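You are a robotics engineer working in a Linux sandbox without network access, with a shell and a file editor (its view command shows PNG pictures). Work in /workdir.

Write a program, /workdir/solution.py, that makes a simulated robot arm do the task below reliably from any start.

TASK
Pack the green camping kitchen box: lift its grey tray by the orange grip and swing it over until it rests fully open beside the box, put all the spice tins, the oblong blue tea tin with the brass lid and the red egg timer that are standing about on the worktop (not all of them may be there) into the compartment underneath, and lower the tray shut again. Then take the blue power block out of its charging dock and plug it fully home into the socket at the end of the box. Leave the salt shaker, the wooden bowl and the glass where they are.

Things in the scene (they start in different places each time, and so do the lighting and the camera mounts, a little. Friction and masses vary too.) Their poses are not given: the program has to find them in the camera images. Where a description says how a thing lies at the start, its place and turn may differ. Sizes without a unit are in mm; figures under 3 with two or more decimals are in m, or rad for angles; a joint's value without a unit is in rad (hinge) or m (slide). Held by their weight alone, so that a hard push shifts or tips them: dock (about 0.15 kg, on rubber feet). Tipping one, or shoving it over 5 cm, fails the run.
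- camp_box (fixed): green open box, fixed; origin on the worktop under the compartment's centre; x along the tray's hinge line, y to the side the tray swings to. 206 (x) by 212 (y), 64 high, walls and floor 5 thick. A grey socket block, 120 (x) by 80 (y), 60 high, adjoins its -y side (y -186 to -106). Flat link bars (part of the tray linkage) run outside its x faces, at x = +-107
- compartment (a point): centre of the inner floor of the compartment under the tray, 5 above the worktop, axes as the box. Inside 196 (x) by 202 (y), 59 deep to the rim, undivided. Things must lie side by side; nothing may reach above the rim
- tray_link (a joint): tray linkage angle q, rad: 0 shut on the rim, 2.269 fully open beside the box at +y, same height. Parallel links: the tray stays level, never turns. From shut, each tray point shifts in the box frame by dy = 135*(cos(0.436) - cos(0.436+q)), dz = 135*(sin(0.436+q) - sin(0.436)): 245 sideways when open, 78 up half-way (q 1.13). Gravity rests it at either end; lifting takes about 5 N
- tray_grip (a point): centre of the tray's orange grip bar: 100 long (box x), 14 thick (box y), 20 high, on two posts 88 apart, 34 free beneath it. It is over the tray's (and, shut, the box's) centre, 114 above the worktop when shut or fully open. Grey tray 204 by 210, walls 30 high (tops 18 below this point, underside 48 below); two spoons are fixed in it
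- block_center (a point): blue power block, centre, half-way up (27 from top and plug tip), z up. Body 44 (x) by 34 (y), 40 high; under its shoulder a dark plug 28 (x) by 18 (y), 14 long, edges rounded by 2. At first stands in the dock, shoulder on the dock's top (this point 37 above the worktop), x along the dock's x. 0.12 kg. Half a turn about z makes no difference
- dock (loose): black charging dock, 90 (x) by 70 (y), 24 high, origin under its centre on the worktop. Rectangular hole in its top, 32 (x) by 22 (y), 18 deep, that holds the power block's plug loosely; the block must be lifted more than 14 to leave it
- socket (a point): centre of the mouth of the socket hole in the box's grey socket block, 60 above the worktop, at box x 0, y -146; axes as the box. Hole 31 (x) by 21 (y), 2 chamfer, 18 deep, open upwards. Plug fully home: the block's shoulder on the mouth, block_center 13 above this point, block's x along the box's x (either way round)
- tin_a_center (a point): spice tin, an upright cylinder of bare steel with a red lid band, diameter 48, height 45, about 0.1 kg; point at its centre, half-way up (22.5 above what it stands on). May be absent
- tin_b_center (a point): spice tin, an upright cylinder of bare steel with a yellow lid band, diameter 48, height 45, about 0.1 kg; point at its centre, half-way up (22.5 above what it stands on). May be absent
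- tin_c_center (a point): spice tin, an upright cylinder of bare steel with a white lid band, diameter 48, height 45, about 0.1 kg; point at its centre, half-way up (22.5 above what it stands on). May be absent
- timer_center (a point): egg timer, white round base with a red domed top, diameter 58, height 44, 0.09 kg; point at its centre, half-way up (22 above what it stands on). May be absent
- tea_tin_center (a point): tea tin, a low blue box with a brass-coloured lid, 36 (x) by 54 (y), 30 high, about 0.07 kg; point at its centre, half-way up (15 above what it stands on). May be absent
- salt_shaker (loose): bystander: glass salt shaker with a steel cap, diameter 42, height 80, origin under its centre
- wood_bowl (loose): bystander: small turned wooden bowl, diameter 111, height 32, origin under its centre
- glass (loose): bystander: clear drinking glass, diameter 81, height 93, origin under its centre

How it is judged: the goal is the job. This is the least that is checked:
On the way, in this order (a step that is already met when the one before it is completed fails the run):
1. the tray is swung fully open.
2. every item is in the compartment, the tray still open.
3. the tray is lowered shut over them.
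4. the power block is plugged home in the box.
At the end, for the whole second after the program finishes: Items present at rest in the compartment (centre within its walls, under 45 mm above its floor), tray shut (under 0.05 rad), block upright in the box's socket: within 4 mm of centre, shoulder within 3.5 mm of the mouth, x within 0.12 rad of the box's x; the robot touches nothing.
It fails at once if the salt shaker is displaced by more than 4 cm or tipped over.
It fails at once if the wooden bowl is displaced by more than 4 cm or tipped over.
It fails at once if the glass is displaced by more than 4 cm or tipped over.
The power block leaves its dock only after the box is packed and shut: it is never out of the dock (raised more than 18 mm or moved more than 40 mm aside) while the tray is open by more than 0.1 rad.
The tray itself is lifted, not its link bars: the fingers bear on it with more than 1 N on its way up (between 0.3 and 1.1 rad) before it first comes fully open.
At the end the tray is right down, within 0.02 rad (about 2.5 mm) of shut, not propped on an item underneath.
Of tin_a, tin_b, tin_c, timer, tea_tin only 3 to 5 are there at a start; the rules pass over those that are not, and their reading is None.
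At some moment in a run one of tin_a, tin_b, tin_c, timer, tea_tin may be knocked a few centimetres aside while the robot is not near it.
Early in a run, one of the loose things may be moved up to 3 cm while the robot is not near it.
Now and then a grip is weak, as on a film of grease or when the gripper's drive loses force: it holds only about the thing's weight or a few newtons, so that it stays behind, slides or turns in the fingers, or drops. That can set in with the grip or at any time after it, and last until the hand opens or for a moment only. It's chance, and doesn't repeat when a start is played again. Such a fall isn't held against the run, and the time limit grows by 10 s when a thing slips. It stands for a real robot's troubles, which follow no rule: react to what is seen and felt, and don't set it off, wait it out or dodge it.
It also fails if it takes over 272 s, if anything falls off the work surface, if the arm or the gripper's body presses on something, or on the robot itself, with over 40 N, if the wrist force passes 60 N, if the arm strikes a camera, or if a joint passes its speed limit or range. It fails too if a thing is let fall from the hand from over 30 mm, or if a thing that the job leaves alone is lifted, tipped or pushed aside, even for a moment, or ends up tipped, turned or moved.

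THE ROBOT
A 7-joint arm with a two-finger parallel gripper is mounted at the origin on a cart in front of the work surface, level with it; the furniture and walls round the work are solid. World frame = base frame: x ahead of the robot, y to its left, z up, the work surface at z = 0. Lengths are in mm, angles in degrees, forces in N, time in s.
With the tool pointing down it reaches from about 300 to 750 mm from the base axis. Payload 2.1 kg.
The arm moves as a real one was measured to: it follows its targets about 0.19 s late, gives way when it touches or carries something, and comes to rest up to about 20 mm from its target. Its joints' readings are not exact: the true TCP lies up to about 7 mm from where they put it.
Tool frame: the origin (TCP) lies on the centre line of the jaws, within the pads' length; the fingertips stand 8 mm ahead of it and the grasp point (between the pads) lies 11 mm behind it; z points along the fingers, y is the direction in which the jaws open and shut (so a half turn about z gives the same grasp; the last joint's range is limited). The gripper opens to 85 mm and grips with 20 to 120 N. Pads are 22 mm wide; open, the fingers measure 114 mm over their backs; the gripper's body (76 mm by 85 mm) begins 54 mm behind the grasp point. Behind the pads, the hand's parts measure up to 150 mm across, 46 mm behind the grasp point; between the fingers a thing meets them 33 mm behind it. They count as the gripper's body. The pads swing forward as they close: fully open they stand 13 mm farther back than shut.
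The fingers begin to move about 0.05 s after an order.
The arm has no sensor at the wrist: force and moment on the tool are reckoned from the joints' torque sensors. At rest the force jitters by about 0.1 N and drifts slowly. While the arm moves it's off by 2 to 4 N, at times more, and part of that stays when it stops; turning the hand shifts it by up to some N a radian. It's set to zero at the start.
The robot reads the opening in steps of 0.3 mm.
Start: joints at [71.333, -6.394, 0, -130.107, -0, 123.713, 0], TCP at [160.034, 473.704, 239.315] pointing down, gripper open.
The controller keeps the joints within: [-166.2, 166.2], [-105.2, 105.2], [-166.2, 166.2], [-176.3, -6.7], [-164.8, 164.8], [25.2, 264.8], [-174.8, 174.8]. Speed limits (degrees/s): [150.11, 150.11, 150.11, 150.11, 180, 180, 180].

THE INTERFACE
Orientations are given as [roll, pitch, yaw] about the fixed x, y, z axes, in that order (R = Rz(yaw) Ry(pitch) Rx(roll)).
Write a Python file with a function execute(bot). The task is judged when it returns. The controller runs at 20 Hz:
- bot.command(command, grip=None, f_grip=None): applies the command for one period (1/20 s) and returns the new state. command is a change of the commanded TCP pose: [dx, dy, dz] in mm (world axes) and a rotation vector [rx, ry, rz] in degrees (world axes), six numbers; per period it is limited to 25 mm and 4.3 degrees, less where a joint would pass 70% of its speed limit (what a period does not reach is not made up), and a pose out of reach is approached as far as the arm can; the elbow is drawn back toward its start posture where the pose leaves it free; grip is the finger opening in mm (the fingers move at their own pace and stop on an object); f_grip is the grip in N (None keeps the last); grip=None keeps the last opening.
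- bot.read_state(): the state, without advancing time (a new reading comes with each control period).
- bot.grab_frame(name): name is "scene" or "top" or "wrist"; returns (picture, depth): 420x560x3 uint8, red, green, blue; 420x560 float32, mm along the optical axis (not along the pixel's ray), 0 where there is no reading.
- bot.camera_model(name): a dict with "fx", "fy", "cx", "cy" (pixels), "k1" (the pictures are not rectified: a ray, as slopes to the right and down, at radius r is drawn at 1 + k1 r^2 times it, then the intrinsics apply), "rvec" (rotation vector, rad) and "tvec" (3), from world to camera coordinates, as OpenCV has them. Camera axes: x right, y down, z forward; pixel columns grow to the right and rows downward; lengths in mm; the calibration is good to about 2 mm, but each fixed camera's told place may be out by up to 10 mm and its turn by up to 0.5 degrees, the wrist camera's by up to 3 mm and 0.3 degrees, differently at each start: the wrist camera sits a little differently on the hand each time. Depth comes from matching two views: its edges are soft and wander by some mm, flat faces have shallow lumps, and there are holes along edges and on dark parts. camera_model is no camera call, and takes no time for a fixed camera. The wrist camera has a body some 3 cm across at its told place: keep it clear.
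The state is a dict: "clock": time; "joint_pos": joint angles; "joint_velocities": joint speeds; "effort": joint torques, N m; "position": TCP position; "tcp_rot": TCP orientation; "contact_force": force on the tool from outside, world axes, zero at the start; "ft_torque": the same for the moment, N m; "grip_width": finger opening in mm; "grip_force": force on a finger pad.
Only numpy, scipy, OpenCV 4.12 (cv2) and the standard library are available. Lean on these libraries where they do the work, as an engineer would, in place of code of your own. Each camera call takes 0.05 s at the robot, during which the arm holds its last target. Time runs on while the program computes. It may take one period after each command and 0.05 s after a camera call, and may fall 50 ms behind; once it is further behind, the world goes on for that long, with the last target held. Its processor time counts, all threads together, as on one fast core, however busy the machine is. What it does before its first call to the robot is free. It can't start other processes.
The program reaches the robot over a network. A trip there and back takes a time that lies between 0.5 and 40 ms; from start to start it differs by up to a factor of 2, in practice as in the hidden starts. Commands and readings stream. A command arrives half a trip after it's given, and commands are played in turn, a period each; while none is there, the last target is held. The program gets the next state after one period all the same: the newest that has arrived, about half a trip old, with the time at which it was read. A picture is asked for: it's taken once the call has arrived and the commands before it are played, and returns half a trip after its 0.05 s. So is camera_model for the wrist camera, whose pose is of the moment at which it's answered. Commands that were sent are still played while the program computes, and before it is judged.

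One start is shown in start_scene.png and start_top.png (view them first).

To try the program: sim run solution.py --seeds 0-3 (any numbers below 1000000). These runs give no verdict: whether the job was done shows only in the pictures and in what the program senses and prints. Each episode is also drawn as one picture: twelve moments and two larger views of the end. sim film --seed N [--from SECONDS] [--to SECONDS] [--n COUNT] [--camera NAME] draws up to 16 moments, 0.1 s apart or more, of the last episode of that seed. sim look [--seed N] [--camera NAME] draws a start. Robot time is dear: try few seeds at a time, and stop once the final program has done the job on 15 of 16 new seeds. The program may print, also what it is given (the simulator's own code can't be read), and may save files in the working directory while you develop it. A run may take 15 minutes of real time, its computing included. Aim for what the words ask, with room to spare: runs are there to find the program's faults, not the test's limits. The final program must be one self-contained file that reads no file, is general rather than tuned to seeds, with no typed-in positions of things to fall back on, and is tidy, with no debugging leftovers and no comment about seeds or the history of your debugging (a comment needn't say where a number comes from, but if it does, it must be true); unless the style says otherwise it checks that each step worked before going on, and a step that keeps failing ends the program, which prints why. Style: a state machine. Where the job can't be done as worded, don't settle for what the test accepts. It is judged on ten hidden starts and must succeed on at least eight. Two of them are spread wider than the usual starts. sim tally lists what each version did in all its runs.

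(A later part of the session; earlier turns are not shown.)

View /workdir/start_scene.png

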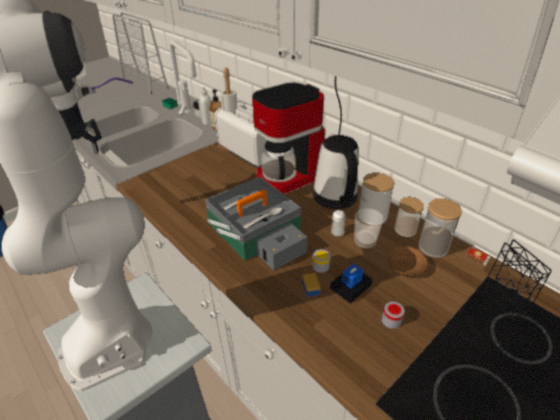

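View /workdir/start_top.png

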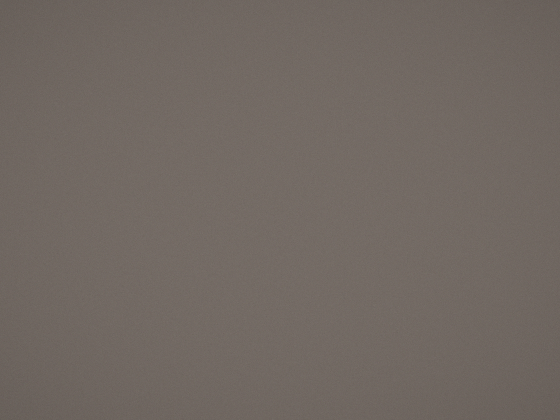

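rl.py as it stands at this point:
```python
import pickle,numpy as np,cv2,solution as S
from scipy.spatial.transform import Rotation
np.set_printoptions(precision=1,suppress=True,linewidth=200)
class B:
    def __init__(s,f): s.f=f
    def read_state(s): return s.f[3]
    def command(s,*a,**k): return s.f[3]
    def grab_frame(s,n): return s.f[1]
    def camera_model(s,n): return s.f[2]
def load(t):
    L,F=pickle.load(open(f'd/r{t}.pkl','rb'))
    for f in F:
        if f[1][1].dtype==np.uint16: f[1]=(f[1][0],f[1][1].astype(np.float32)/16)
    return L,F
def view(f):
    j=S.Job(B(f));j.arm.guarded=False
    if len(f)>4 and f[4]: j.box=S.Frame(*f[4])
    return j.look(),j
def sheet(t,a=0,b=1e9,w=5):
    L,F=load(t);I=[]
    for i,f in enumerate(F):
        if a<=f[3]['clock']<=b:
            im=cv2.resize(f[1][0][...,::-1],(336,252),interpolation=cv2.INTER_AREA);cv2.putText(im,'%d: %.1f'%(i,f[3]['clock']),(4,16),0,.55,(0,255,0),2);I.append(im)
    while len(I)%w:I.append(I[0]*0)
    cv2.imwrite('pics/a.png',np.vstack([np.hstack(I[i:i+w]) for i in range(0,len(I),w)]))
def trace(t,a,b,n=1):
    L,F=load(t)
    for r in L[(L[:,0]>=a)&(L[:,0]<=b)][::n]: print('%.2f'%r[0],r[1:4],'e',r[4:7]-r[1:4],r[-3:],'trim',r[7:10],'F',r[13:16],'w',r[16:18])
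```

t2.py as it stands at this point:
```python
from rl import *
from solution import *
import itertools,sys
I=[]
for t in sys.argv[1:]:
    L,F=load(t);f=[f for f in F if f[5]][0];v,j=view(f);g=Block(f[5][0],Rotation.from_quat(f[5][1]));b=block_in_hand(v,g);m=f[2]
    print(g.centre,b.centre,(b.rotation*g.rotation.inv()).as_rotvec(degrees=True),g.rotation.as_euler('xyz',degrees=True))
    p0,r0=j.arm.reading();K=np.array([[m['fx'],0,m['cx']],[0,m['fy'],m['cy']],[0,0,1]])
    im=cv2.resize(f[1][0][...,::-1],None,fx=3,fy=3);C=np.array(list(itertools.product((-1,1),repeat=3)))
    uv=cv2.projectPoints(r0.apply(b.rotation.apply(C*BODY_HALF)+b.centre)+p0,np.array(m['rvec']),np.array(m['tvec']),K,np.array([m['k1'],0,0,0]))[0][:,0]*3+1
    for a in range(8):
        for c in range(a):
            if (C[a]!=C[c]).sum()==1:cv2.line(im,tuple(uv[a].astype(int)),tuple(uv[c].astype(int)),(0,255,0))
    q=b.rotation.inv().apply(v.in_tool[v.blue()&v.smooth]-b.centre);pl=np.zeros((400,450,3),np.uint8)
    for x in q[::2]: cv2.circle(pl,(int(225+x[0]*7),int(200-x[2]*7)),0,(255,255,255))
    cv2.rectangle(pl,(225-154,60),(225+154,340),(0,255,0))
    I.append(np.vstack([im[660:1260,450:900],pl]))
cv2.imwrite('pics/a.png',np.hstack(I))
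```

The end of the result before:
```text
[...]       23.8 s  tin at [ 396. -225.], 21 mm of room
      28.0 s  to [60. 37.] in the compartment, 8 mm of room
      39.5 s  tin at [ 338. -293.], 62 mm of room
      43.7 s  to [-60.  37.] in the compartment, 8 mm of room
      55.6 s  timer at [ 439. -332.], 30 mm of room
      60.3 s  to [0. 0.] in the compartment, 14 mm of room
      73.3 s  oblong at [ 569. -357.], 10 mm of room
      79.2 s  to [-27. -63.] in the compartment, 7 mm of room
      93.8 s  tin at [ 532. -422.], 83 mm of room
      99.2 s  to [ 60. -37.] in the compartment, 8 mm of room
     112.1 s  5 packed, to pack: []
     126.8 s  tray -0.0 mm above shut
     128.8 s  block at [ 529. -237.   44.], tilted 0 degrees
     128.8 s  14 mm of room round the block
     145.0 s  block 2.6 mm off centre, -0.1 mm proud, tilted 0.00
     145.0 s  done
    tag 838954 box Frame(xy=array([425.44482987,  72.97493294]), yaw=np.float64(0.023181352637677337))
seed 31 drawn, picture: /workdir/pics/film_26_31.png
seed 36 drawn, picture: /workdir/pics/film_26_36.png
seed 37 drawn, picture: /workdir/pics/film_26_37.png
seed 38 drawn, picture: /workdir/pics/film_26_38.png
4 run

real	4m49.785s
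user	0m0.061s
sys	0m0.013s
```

```bash
cd /workdir; python3 -c "
from rl import *
I=[]
for t,a,b in(('829877',0,150),('838954',70,150)):
    sheet(t,a,b,w=6);I.append(cv2.imread('pics/a.png'))
cv2.imwrite('pics/a.png',np.vstack(I))
for t in('829877','827801','841290','838954'):
    L,F=load(t);print(L[:,18:25].min(0),L[:,18:25].max(0),L[np.linalg.norm(L[:,13:16],axis=1)>15,0].round().astype(int))
"; sed -n '/^class Job/,$p' solution.py
```

View /workdir/pics/a.png

```text
[ -66.8  -22.2  -24.2 -160.3   -6.4  108.4 -120.4] [ 71.3  36.5  27.5 -98.5  40.9 163.1  48. ] [140 140 140 140 140 140 140]
[ -38.7  -23.1  -25.2 -163.5   -8.2  107.9 -104.5] [ 71.3  42.9  29.2 -88.7  11.7 160.3 120.9] [145 145 145 145 145 145 145]
[ -47.8  -22.8  -21.3 -159.6   -7.4  108.4  -55.3] [ 71.3  42.6  25.5 -94.3   7.3 161.2  52. ] [145]
[ -36.6  -29.9  -22.6 -163.4   -9.4  108.3  -91.8] [ 71.3  39.8  27.9 -91.3  11.5 163.1  94.5] [142 142 142 142 142 142]
class Job:
    """Each state is a method that does one step, checks it, and returns the next state."""

    def __init__(self, bot):
        self.arm = Arm(bot)
        self.scene, self.wrist = Camera(bot, "scene"), Camera(bot, "wrist", self.arm.reading())
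        self.heights = np.full(MAP_SHAPE, UNSEEN, np.float32)   # as last seen from the wrist
        self.overhead = np.zeros((0, 3))    # points on the wall cupboards
        self.appliances = np.zeros((0, 3))  # points on the tall things at the back
        self.behind_box = None              # those of them that the wrist comes near
        self.lean = 0.0                     # with which the hand works at the box
        self.fixtures = None                # map cells under or right beside tall things
        self.box = None
        self.shut_height = None             # of the tray's floor
        self.items = []                     # still to be packed
        self.contents = None                # points seen in the compartment; None if out of date
        self.packed = 0                     # items counted there
        self.expected = FEWEST_ITEMS        # items there should be in all
        self.item = self.grasp = None       # what the hand holds, and how
        self.block = None                   # as last seen standing or lying
        self.block_xy = None                # where to look for it
        self.held_block = None              # its pose in the tool frame
        self.resume = self.find_box         # the state that starts the current step afresh
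        self.failures = Counter()

    def run(self):
        state = self.find_box
        while state:
            self.log(state.__name__)
            try:
                state = state()
            except Slipped:
                state = self.recover(state, "the grip slipped", allowed=8)
            except Blocked:
                state = self.recover(state, "the hand was blocked", allowed=3)

    def log(self, text):
        print(f"{self.arm.state['clock']:6.1f} s  {text}")

    def failed(self, what, allowed=3):
        self.log(what)
        self.failures[what] += 1
        if self.failures[what] > allowed:
            raise GiveUp(f"{what} ({self.failures[what]} times)")

    def recover(self, state, what, allowed):
        """Stop and back off upwards. Returns the state to go on with."""
        arm = self.arm
        arm.guarded = False
        arm.stay()
        p = arm.target[0]
        keep_hold = arm.holding and state in (self.place, self.plug)
        if self.held_block and not keep_hold:
            self.block_xy, self.held_block = p[:2], None
        if arm.holding:
            arm.holding = False
            arm.wait(0.4)
            if not keep_hold:
                self.lower(at(p, 12))
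                arm.release(arm.width + RELEASE_SPARE)
        arm.rise(min(max(p[2] + 30, CARRY_Z), self.headroom(p)))
        arm.guarded, arm.holding = True, keep_hold
        self.failed(what, allowed)
        return state if keep_hold else self.resume

    # ------------------------------------------------------------ moving

    def headroom(self, xy):
        """Highest TCP at which the upright wrist stays under the cupboards."""
        over = self.overhead[(self.overhead[:, 0] < xy[0] + WRIST_RADIUS)
                             & (np.abs(self.overhead[:, 1] - xy[1]) < WRIST_RADIUS)]
        return over[:, 2].min() - WRIST_HEIGHT if len(over) else np.inf

    def travel(self, p, r, speed=250.0):
        """Go to (p, r) above the things on the worktop, and low wherever the cupboards overhang."""
        arm = self.arm
        arm.rise(min(CARRY_Z, p[2]))
        line = np.linspace(arm.target[0], p, 12)
        limits = np.array([self.headroom(point) for point in line])
        if np.any(line[:, 2] > limits + 2):
            low = np.flatnonzero(np.isfinite(limits))
            z = limits.min()
            if low[0] > 0:
                arm.move(at(line[low[0] - 1], z), r, speed)
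            if low[-1] < len(line) - 1:
                arm.move(at(line[low[-1] + 1], z), None, speed)
        arm.move(p, r, speed)

    def carry(self, p, r):
        """Travel with a load, first drawing back if the straight way passes near something tall."""
        arm = self.arm
        arm.rise(max(p[2], CARRY_Z))
        start = arm.target[0]
        tall = CELLS[(self.heights > RIM + 8) & (box_distance(self.box.local(CELLS), BOX_HALF) > 20)][::3]
        for back in np.arange(0, 121, 20):
            via = start - [back, 0, 0]
            line = np.linspace(via, p, 30)[:20, None, :2]
            if len(tall) == 0 or np.linalg.norm(tall - line, axis=-1).min() > 50:
                if back:
                    arm.move(via)
                break
        self.travel(at(p, start[2]), r, speed=220.0)

    def lower(self, p, speed=38.0, touch=7.0):
        """Move down to p, or until something bears the hand up. Returns by how much it fell short."""
        arm = self.arm
        unloaded = arm.force[2]

        def touching():
            return arm.force[2] - unloaded > touch
        touched = arm.move(p, speed=speed, until=touching)
        for _ in range(7):
            if touched:
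                break
            arm.wait(PERIOD, arm.FREE)
            touched = touching()
        if not touched:
            return 0.0
        arm.stay()
        return arm.pose[0][2] - p[2]

    def take(self, item, grasp, narrowest, widest):
        """From above the item, go down and close on it. Comes back up if that fails."""
        arm = self.arm
        hand, over = down(grasp.yaw, grasp.lean), arm.target[0][2]
        arm.opening = grasp.opening
        if (hand * arm.target[1].inv()).magnitude() > 0.25:
            arm.move(at(item.frame.xy, over), hand)
        arm.move(at(item.frame.xy, item.top + 18), hand)
        arm.settle(2.5)
        short = self.lower(at(item.frame.xy, grasp.z), touch=9.0)
        if short == 0:
            arm.settle(2.0, seconds=1.0)
        if short < 6 and arm.grasp(60.0, narrowest, widest):
            return True
        arm.release(grasp.opening)
        arm.rise(over)
        return False

    def swing_tray(self, tray, raised, start, end):
        """Take the tray by its grip and lead it along its arc from linkage angle start to end."""
        arm = self.arm
        ahead, side = (at(axis, 0) for axis in tray.axes().T)
        grip = at(tray.xy, GRIP_TOP - 13 + raised)

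        def on_arc(q):
            across, up = tray_shift(q) - tray_shift(start)
            return grip + side * across + UP * up
        # Lean the wrist back as far as it takes to pass in front of the cupboards.
        arc = [on_arc(q) for q in np.linspace(start, end, 9)]
        lean = self.lean
        while lean < 0.45 and any(self.headroom(p - ahead * 300 * np.sin(lean)) < np.inf for p in arc):
            lean += 0.05
        hand = down(tray.yaw, lean)
        arm.opening = 50.0
        if self.headroom(grip) < np.inf:
            arm.move(arm.target[0] - UP * 40, hand)
        arm.move(grip + UP * 35, hand)
        arm.settle(3.0)
        self.lower(grip, touch=9.0)
        arm.settle(2.0, seconds=1.0)
        if arm.grasp(70.0, 9, 19):
            arm.follow(lambda s: (on_arc(start + s * (end - start)), hand), 4.5, arm.YIELDING)
            arm.move(arm.target[0] - UP * 4, gains=arm.YIELDING)
            arm.wait(0.4)
            arm.stay()
            arm.wait(0.2)
        arm.release(50.0)
        arm.rise(GRIP_TOP + 30)
        if self.headroom(arm.target[0]) < np.inf:
            arm.move(arm.target[0] - ahead * 300 * np.sin(lean))

    # ------------------------------------------------------------ looking

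    def look(self):
        """A wrist picture, levelled on the worktop in it; the arm is levelled along with it."""
        arm = self.arm
        arm.still()
        before = arm.reading()
        view = self.wrist.capture()
        arm.wait(PERIOD)
        p, r = blend(before, arm.reading(), 0.5)
        view.in_tool = tool = view.points
        view.points = transform(tool, r, p)
        hand = (tool[..., 2] < (45 if arm.holding else 16)) \
            & (np.abs(tool[..., 0]) < 50) & (np.abs(tool[..., 1]) < 90) & (view.z > p[2] - 45)
        view.valid &= cv2.dilate((hand & view.valid).astype(np.uint8), np.ones((13, 13))) == 0
        plane = fit_worktop(view)
        if plane is not None:
            arm.tilt = Rotation.align_vectors([UP], [np.r_[-plane[:2], 1.0]])[0]
            arm.floor = plane @ [p[0], p[1], 1.0]
        p, r = arm.levelled((p, r))
        view.points = transform(tool, r, p)
        return view

    def look_from(self, xy, z, yaw):
        """Look from over xy, or from as near as the cupboards and the reach allow."""
        xy = np.array(xy, float)
        xy *= np.clip(np.linalg.norm(xy), 380, 690) / np.linalg.norm(xy)
        while self.headroom(xy) < z:
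            xy[0] -= 5
        if not self.arm.holding:
            self.arm.opening = OPEN
        self.travel(at(xy, z), down(yaw))
        return self.look()

    def remember(self, view):
        heights = height_map(view)
        self.heights = np.where(heights > UNSEEN, heights, self.heights)
        return heights

    def obstacles(self, item, radius=170.0, margin=6.0):
        """Points on everything round the item."""
        coarse = cv2.dilate(self.heights, np.ones((2, 2)))[::2, ::2]
        points = np.r_[np.c_[CELLS[::2, ::2][coarse > 10] - CELL / 2, coarse[coarse > 10]], self.appliances]
        away = item.distance(points)
        return points[(away > margin) & (away < radius)]

    def sweep(self, wide=False):
        """Map the worktop from the box's socket end onwards, and note where the blue block is."""
        first = self.box.world(SOCKET)[1] - 30
        stations = [(450.0, y) for y in np.linspace(first, -370.0, 3)]
        if wide:
            stations = [(400.0, first + 200), (420.0, -470.0), (600.0, -380.0), (600.0, -200.0), (600.0, first)]
        most_blue = 0
        for xy in stations:
            view = self.look_from(xy, SURVEY_Z, 0.0)
            self.remember(view)
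            blue = view.points[largest_blob(view.blue() & view.between(5, 130))]
            if len(blue) > most_blue:
                most_blue, self.block_xy = len(blue), np.median(blue[:, :2], axis=0)

    def see_tray(self, likely_travel):
        """The tray's frame, how far it stands above its resting height, and whether it's on the open side."""
        for travel in (likely_travel, TRAY_TRAVEL - likely_travel):
            view = self.look_from(self.box.world([15, travel]), TRAY_LOOK_Z, self.box.yaw)
            found = find_tray(view, self.box.yaw)
            if found and abs(self.box.local(found[0].xy)[1] - travel) < 60:
                self.remember(view)
                return found[0], found[1] - self.shut_height, travel > 0
        raise GiveUp("the tray is not to be seen at either end of its swing")

    def see_compartment(self):
        view = self.look_from(self.box.world([30, -10]), LOOK_Z + 30, self.box.yaw)
        self.box = find_rim(view, self.box)
        heights = self.remember(view)
        inside = box_distance(self.box.local(CELLS), INNER_HALF) < -6
        mask = cv2.morphologyEx((inside & (heights > BOX_FLOOR + 10)).astype(np.uint8), cv2.MORPH_OPEN, disk(4))
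        self.contents = map_points(heights, mask > 0)[::3]
        heights = cv2.medianBlur(heights, 3)
        self.packed = sum(heights[cells].max() < RIM + 4
                          for cells in split_blobs(inside & (heights > BOX_FLOOR + 20)))

    def refind(self, view, item, within):
        """The item in this view that is nearest to where `item` was."""
        def offset(other):
            return np.linalg.norm(other.frame.xy - item.frame.xy)
        found = find_items(self.remember(view), self.box, self.fixtures)
        return min((other for other in found if offset(other) < within), key=offset, default=None)

    # ------------------------------------------------------------ states: opening

    def find_box(self):
        view = self.scene.capture()
        x = view.points[..., 0]
        overhead = view.points[view.between(420, 800) & (x > 400) & (x < 720)]
        self.overhead = np.unique(np.round(overhead / 5), axis=0) * 5
        view.valid &= view.z < 420
        heights = height_map(view)
        tall = ((heights > 140) & (CELLS[..., 0] > 400)).astype(np.uint8)
        tall = cv2.morphologyEx(cv2.morphologyEx(tall, cv2.MORPH_CLOSE, disk(4)), cv2.MORPH_OPEN, disk(4))
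        points = view.points[view.between(140, 420) & (x > 560) & (x < 820)]
        self.appliances = np.unique(np.round(points / 8), axis=0) * 8 - [SCENE_ERROR, 0, 0]
        self.fixtures = cv2.dilate(tall, disk(30)) > 0

        near = np.linalg.norm(view.points[..., :2], axis=-1) < REACH[1]
        grip = view.points[largest_blob(view.orange() & view.valid & near & (np.abs(view.z - 105) < 35))]
        if len(grip) < 15:
            self.failed("the scene camera shows no orange grip")
            return self.find_box
        view = self.look_from(np.median(grip[:, :2], axis=0), TRAY_LOOK_Z, 0.0)
        found = find_tray(view)
        if not found:
            self.failed("the wrist camera shows no tray")
            return self.find_box
        tray, self.shut_height = found
        self.box = max((Frame(tray.xy, wrap(tray.yaw + a)) for a in (0, np.pi)),
                       key=lambda box: len(socket_top(view, box)))
        self.remember(view)
        self.behind_box = self.appliances[np.linalg.norm(self.appliances[:, :2] - self.box.xy, axis=1) < 230]
        room = min(hand_clearance(self.behind_box, at(xy, 20), down(self.box.yaw), OPEN)
                   for xy in self.box.world(CORNER_SLOTS))
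        self.lean = LEAN if room < 10 else 0.0
        return self.open_tray

    def open_tray(self):
        self.resume = self.check_open
        self.swing_tray(self.box, 0.0, 0.0, LINK_OPEN)
        return self.check_open

    def check_open(self):
        tray, raised, is_open = self.see_tray(TRAY_TRAVEL)
        if is_open and raised > 5:
            raise GiveUp("something keeps the tray from resting fully open")
        if is_open:
            return self.survey
        self.failed("the tray is still shut", allowed=4)
        self.swing_tray(tray, raised, 0.0, LINK_OPEN)
        return self.check_open

    # ------------------------------------------------------------ states: packing

    def survey(self):
        self.resume = self.survey
        if self.contents is None:
            self.see_compartment()
        for wide in (False, True):
            self.sweep(wide)
            self.items = find_items(self.heights, self.box, self.fixtures)
            if self.items or self.packed >= self.expected:
                self.log(f"{self.packed} packed, to pack: {[item.shape for item in self.items]}")
                return self.pick if self.items else self.shut_tray
        raise GiveUp(f"only {self.packed} of {self.expected} items are packed, and no other is to be seen")

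    def pick(self):
        def plan(item):
            obstacles = self.obstacles(item)
            grasp = plan_grasp(obstacles, item, self.box.yaw, [self.lean])
            if grasp.clearance < 7:
                slanted = plan_grasp(obstacles, item, self.box.yaw, SLANTS)
                if slanted.clearance > grasp.clearance + 3:
                    return slanted
            return grasp

        if not self.items:
            return self.survey
        self.items.sort(key=lambda item: np.linalg.norm(item.frame.xy - self.box.xy))
        index = next((i for i, item in enumerate(self.items) if plan(item).clearance > 5), 0)
        item = self.items.pop(index)
        over = max(CARRY_Z, item.top + 50)
        item = self.refind(self.look_from(item.frame.xy + [40, 0], LOOK_Z, 0.0), item, 70)
        if item:
            grasp = plan(item)
            self.travel(at(item.frame.xy, over), down(grasp.yaw, grasp.lean))
            item = self.refind(self.look(), item, 15)
        if not item:
            self.failed("an item is not where it was seen", allowed=6)
            return self.pick
        grasp = plan(item)
        self.log(f"{item.shape} at {np.round(item.frame.xy)}, {grasp.clearance:.0f} mm of room")
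        if grasp.clearance < -2:
            self.failed("no room for the fingers round an item", allowed=5)
            return self.pick
        if not self.take(item, grasp, 22, 70):
            self.failed("a grasp missed", allowed=5)
            return self.survey
        self.item, self.grasp = item, replace(grasp, width=self.arm.width)
        self.expected = max(self.expected, self.packed + 1)
        self.contents = self.contents[item.distance(self.contents) > 6]
        self.heights[item.distance(CELLS) < 6] = UNSEEN
        return self.set_aside if grasp.lean in SLANTS else self.place

    def set_aside(self):
        """Stand an item that was taken at a slant in the open, where it can be taken upright."""
        arm, grasp = self.arm, self.grasp
        z = TIP + 8.0 if self.item.perched else grasp.z

        def merit(xy):
            there = replace(self.item, frame=Frame(xy, self.item.frame.yaw))
            obstacles = self.obstacles(there, margin=-np.inf)
            room = descent_clearance(obstacles, at(xy, z), grasp.yaw, grasp.lean, OPEN)
            return can_lean(xy, grasp.yaw, grasp.lean), min(room, there.distance(obstacles).min(initial=99) - 20)
        arm.rise(max(CARRY_Z, self.item.top + 45), speed=60.0)
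        spot = max(SPOTS, key=merit)
        self.carry(at(spot, CARRY_Z), arm.target[1])
        arm.move(at(spot, z + 50))
        self.lower(at(spot, z))
        arm.release(grasp.opening)
        self.items.append(replace(self.item, frame=Frame(spot, self.item.frame.yaw)))
        self.failed("an item had to be set aside", allowed=4)
        return self.pick

    def place(self):
        arm, item = self.arm, self.item
        arm.rise(max(CARRY_Z, item.top + 45))
        retrying = self.contents is None
        if retrying:
            self.see_compartment()
        contents, self.contents, before = self.contents, None, self.packed
        z = BOX_FLOOR + (TIP + 8.0 if item.perched else self.grasp.z)
        place, room = plan_place(self.box, np.r_[contents, self.behind_box], item, self.grasp, z)
        self.log(f"to {np.round(self.box.local(place.xy))} in the compartment, {room:.0f} mm of room")
        self.carry(at(place.xy, CARRY_Z), down(place.yaw, self.grasp.lean))
        arm.move(at(place.xy, z + RIM + 8))
        arm.settle(2.5)
        if self.lower(at(place.xy, z)) > (28 if retrying or item.perched else 18):
            self.failed("an item met something on its way down")
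            return self.place
        arm.release(arm.width + RELEASE_SPARE)
        arm.rise(CARRY_Z)
        self.see_compartment()
        if self.packed <= before:
            self.failed("an item has not arrived in the compartment", allowed=4)
            return self.survey
        return self.pick

    # ------------------------------------------------------------ states: shutting

    def shut_tray(self):
        self.resume = self.check_shut
        tray, _, is_open = self.see_tray(TRAY_TRAVEL)
        if is_open:
            self.swing_tray(tray, 0.0, LINK_OPEN, 0.0)
        return self.check_shut

    def check_shut(self):
        tray, raised, is_open = self.see_tray(0.0)
        if is_open:
            self.failed("the tray is still open", allowed=4)
            self.swing_tray(tray, 0.0, LINK_OPEN, 0.0)
            return self.check_shut
        self.log(f"tray {raised:.1f} mm above shut")
        if raised > 2:
            self.failed("the tray is propped up", allowed=2)
            self.resume, self.contents = self.check_open, None
            self.swing_tray(tray, raised, 0.0, LINK_OPEN)
            return self.check_open
        self.box = Frame(tray.xy, (tray.yaw + self.box.yaw) / 2)
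        return self.locate_block

    # ------------------------------------------------------------ states: the power block

    def locate_block(self):
        self.resume = self.locate_block
        for _ in range(2):
            view = self.look_from(self.block_xy + [60, 0], LOOK_Z, 0.0)
            self.remember(view)
            self.block = find_block(view)
            if not self.block:
                self.failed("the power block is not where it was expected")
                self.sweep()
                return self.locate_block
            moved = np.linalg.norm(self.block.centre[:2] - self.block_xy)
            self.block_xy = self.block.centre[:2]
            if moved < 25:
                break
        self.log(f"block at {np.round(self.block.centre)}, tilted {np.degrees(self.block.tilt()):.0f} degrees")
        if self.block.tilt() < 0.5:
            return self.take_block
        return self.tip_block if self.can_tip() else self.shift_block

    def lift_block(self):
        """Take the block from above and draw it straight up. True if it was gripped."""
        arm, item = self.arm, self.block.as_item()
        grasp = plan_grasp(self.obstacles(item), item, self.box.yaw, [0.0])
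        self.log(f"{grasp.clearance:.0f} mm of room round the block")
        self.travel(at(item.frame.xy, max(CARRY_Z, item.top + 30)), down(grasp.yaw))
        if not self.take(item, grasp, 28, 60):
            self.failed("the grasp on the block missed")
            return False
        self.note_held_block()
        self.heights[item.distance(CELLS) < PLUG] = UNSEEN
        arm.rise(arm.target[0][2] + 25, speed=40, gains=arm.FREE * [0, 0, 1, 0, 0, 0])
        arm.rise(item.top + 30)
        return True

    def note_held_block(self):
        """The pads have squared the block up and centred it between them."""
        p, r = self.arm.pose
        rotation = r.inv() * self.block.rotation
        axes = rotation.as_matrix().T
        across = axes[np.argmax(np.abs(axes[:, 1]))]
        square = Rotation.align_vectors([[0, np.sign(across[1]), 0]], [across])[0]
        self.held_block = Block(r.inv().apply(self.block.centre - p) * [1, 0, 1], square * rotation)

    def take_block(self):
        return self.plug if self.lift_block() else self.locate_block

    def rising_axis(self):
        """The direction in a fallen block that is to be turned upwards next."""
        block = self.block
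        if block.tilt() < 2.4:
            return block.axis(2)
        sideways = turn(bearing(block.centre)).apply([0, 1, 0])
        return max((block.axis(0), block.axis(1)), key=lambda axis: abs(axis @ sideways))

    def room_to_tip(self, xy, yaw):
        """Clearance of the hand, leaning to either side, for tipping the block over at xy."""
        obstacles = self.obstacles(self.block.as_item(), radius=700.0)
        obstacles = obstacles[np.linalg.norm(obstacles[:, :2] - self.block_xy, axis=1) > 45]
        return min(hand_clearance(obstacles, at(xy, z), down(yaw, lean), 70.0)
                   for z, lean in ((20, -np.pi / 4), (34, np.pi / 4)))

    def can_tip(self):
        """True if the fallen block lies flat on the worktop, across the arm, with room on both sides."""
        centre, axis = self.block.centre, self.rising_axis()
        return (abs(axis[2]) < 0.2 and centre[2] < 40 and 400 < np.linalg.norm(centre[:2]) < 620
                and abs(np.cos(bearing(axis) - bearing(centre))) < 0.4
                and self.room_to_tip(centre, bearing(axis)) > 3)

    def shift_block(self):
        """Lay the fallen block where it can be tipped over."""
        arm, axis = self.arm, bearing(self.rising_axis())

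        def swivel_for(xy):
            return wrap(bearing(xy) + np.pi / 2 - axis, np.pi)

        def merit(xy):
            taken = CELLS[(self.heights > 10) & (np.linalg.norm(CELLS - self.block_xy, axis=-1) > 45)]
            return min(self.room_to_tip(xy, axis + swivel_for(xy)), np.linalg.norm(taken - xy, axis=1).min() - 50)
        spot = max(SPOTS, key=merit)
        swivel = swivel_for(spot)
        self.failed("the fallen block needs shifting")
        if self.lift_block():
            self.carry(at(spot, CARRY_Z), turn(swivel) * arm.target[1])
            arm.move(at(spot, 65))
            self.lower(at(spot, 12), speed=30.0)
            arm.release(arm.width + 20)
            self.block_xy, self.held_block = spot, None
        return self.locate_block

    def tip_block(self):
        """Grip the fallen block at a slant, turn it through a right angle, and set it down again."""
        arm, hand = self.arm, down(bearing(self.rising_axis()), -np.pi / 4)
        self.failed("the fallen block needs tipping")
        p = self.block.centre + UP * 3
        arm.opening = 70.0
        self.travel(p - hand.apply([0, 0, 130]), hand)
        arm.move(p - hand.apply([0, 0, 45]))
        arm.settle(2.5)
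        self.lower(p, speed=40.0, touch=9.0)
        arm.settle(2.0, seconds=1.0)
        if arm.grasp(60.0, 28, 50):
            self.note_held_block()
            arm.rise(p[2] + 45)
            hand = hand * Rotation.from_euler("y", np.pi / 2)
            arm.move(arm.target[0], hand)
            arm.settle(1.5)
            self.lower(at(p, 14), speed=20.0, touch=5.0)
        arm.release(70.0)
        self.held_block = None
        arm.move(arm.target[0] - hand.apply([0, 0, 70]), speed=80.0)
        return self.locate_block

    def hand_for_block(self, socket, height):
        """Hand pose that holds the block over the socket with its shoulder `height` above the mouth."""
        held, handy = self.held_block, down(socket.yaw - 0.5)
        r = min((turn(socket.yaw + a) * held.rotation.inv() for a in (0, np.pi)),
                key=lambda r: (r * handy.inv()).magnitude())
        return at(socket.xy, SOCKET[2] + BODY_HALF[2] + height) - r.apply(held.centre), r

    def plug(self):
        arm = self.arm
        p, r = self.hand_for_block(self.box.shifted(SOCKET[:2]), PLUG + 35)
        self.carry(p + r.apply([32, 0, 0]) * [1, 1, 0], r)
        view = self.look()
        socket, held = find_socket(view, self.box), block_in_hand(view, self.held_block)
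        if not socket or not held:
            self.failed("the socket or the held block is not to be seen")
            return self.plug
        self.held_block = held
        ring = np.pi / 2 * np.array([1, 3, 0, 2]) + np.pi / 4 * self.failures["the plug does not find the socket"]
        for offset in np.r_[[[0, 0]], 2.5 * np.c_[np.cos(ring), np.sin(ring)]]:
            aim = socket.shifted(offset)
            home = self.hand_for_block(aim, 0.0)[0]
            arm.move(*self.hand_for_block(aim, PLUG + 18))
            arm.settle(2.0)
            arm.move(home + UP * (PLUG + 4), speed=12.0)
            arm.settle(1.0, seconds=1.5)
            if self.lower(home + UP * 6, speed=12.0) < 4:
                self.press_home(home)
                return self.check_plug
            self.log("the plug has landed beside the hole")
        self.failed("the plug does not find the socket")
        return self.plug

    def press_home(self, home):
        arm = self.arm
        unloaded = arm.force[2]
        arm.move(at(arm.target[0], home[2] - 20), speed=20.0, gains=arm.YIELDING,
                 until=lambda: arm.force[2] - unloaded > 10)
        arm.wait(0.3)
        arm.stay()
        arm.wait(0.3)
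        arm.release(arm.width + RELEASE_SPARE)
        self.block_xy, self.held_block = home[:2], None
        arm.rise(CARRY_Z)

    def check_plug(self):
        socket = self.box.shifted(SOCKET[:2])
        block = find_block(self.look_from(socket.world([60, 0]), LOOK_Z, self.box.yaw))
        if block:
            off = np.linalg.norm(socket.local(block.centre))
            proud = block.centre[2] - BODY_HALF[2] - SOCKET[2]
            self.log(f"block {off:.1f} mm off centre, {proud:.1f} mm proud, tilted {block.tilt():.2f}")
            if off < 8 and abs(proud) < 2.5 and block.tilt() < 0.1:
                self.log("done")
                return None
        self.failed("the block is not home")
        return self.locate_block


def execute(bot):
    try:
        Job(bot).run()
    except GiveUp as reason:
        print(f"Giving up: {reason}")
```

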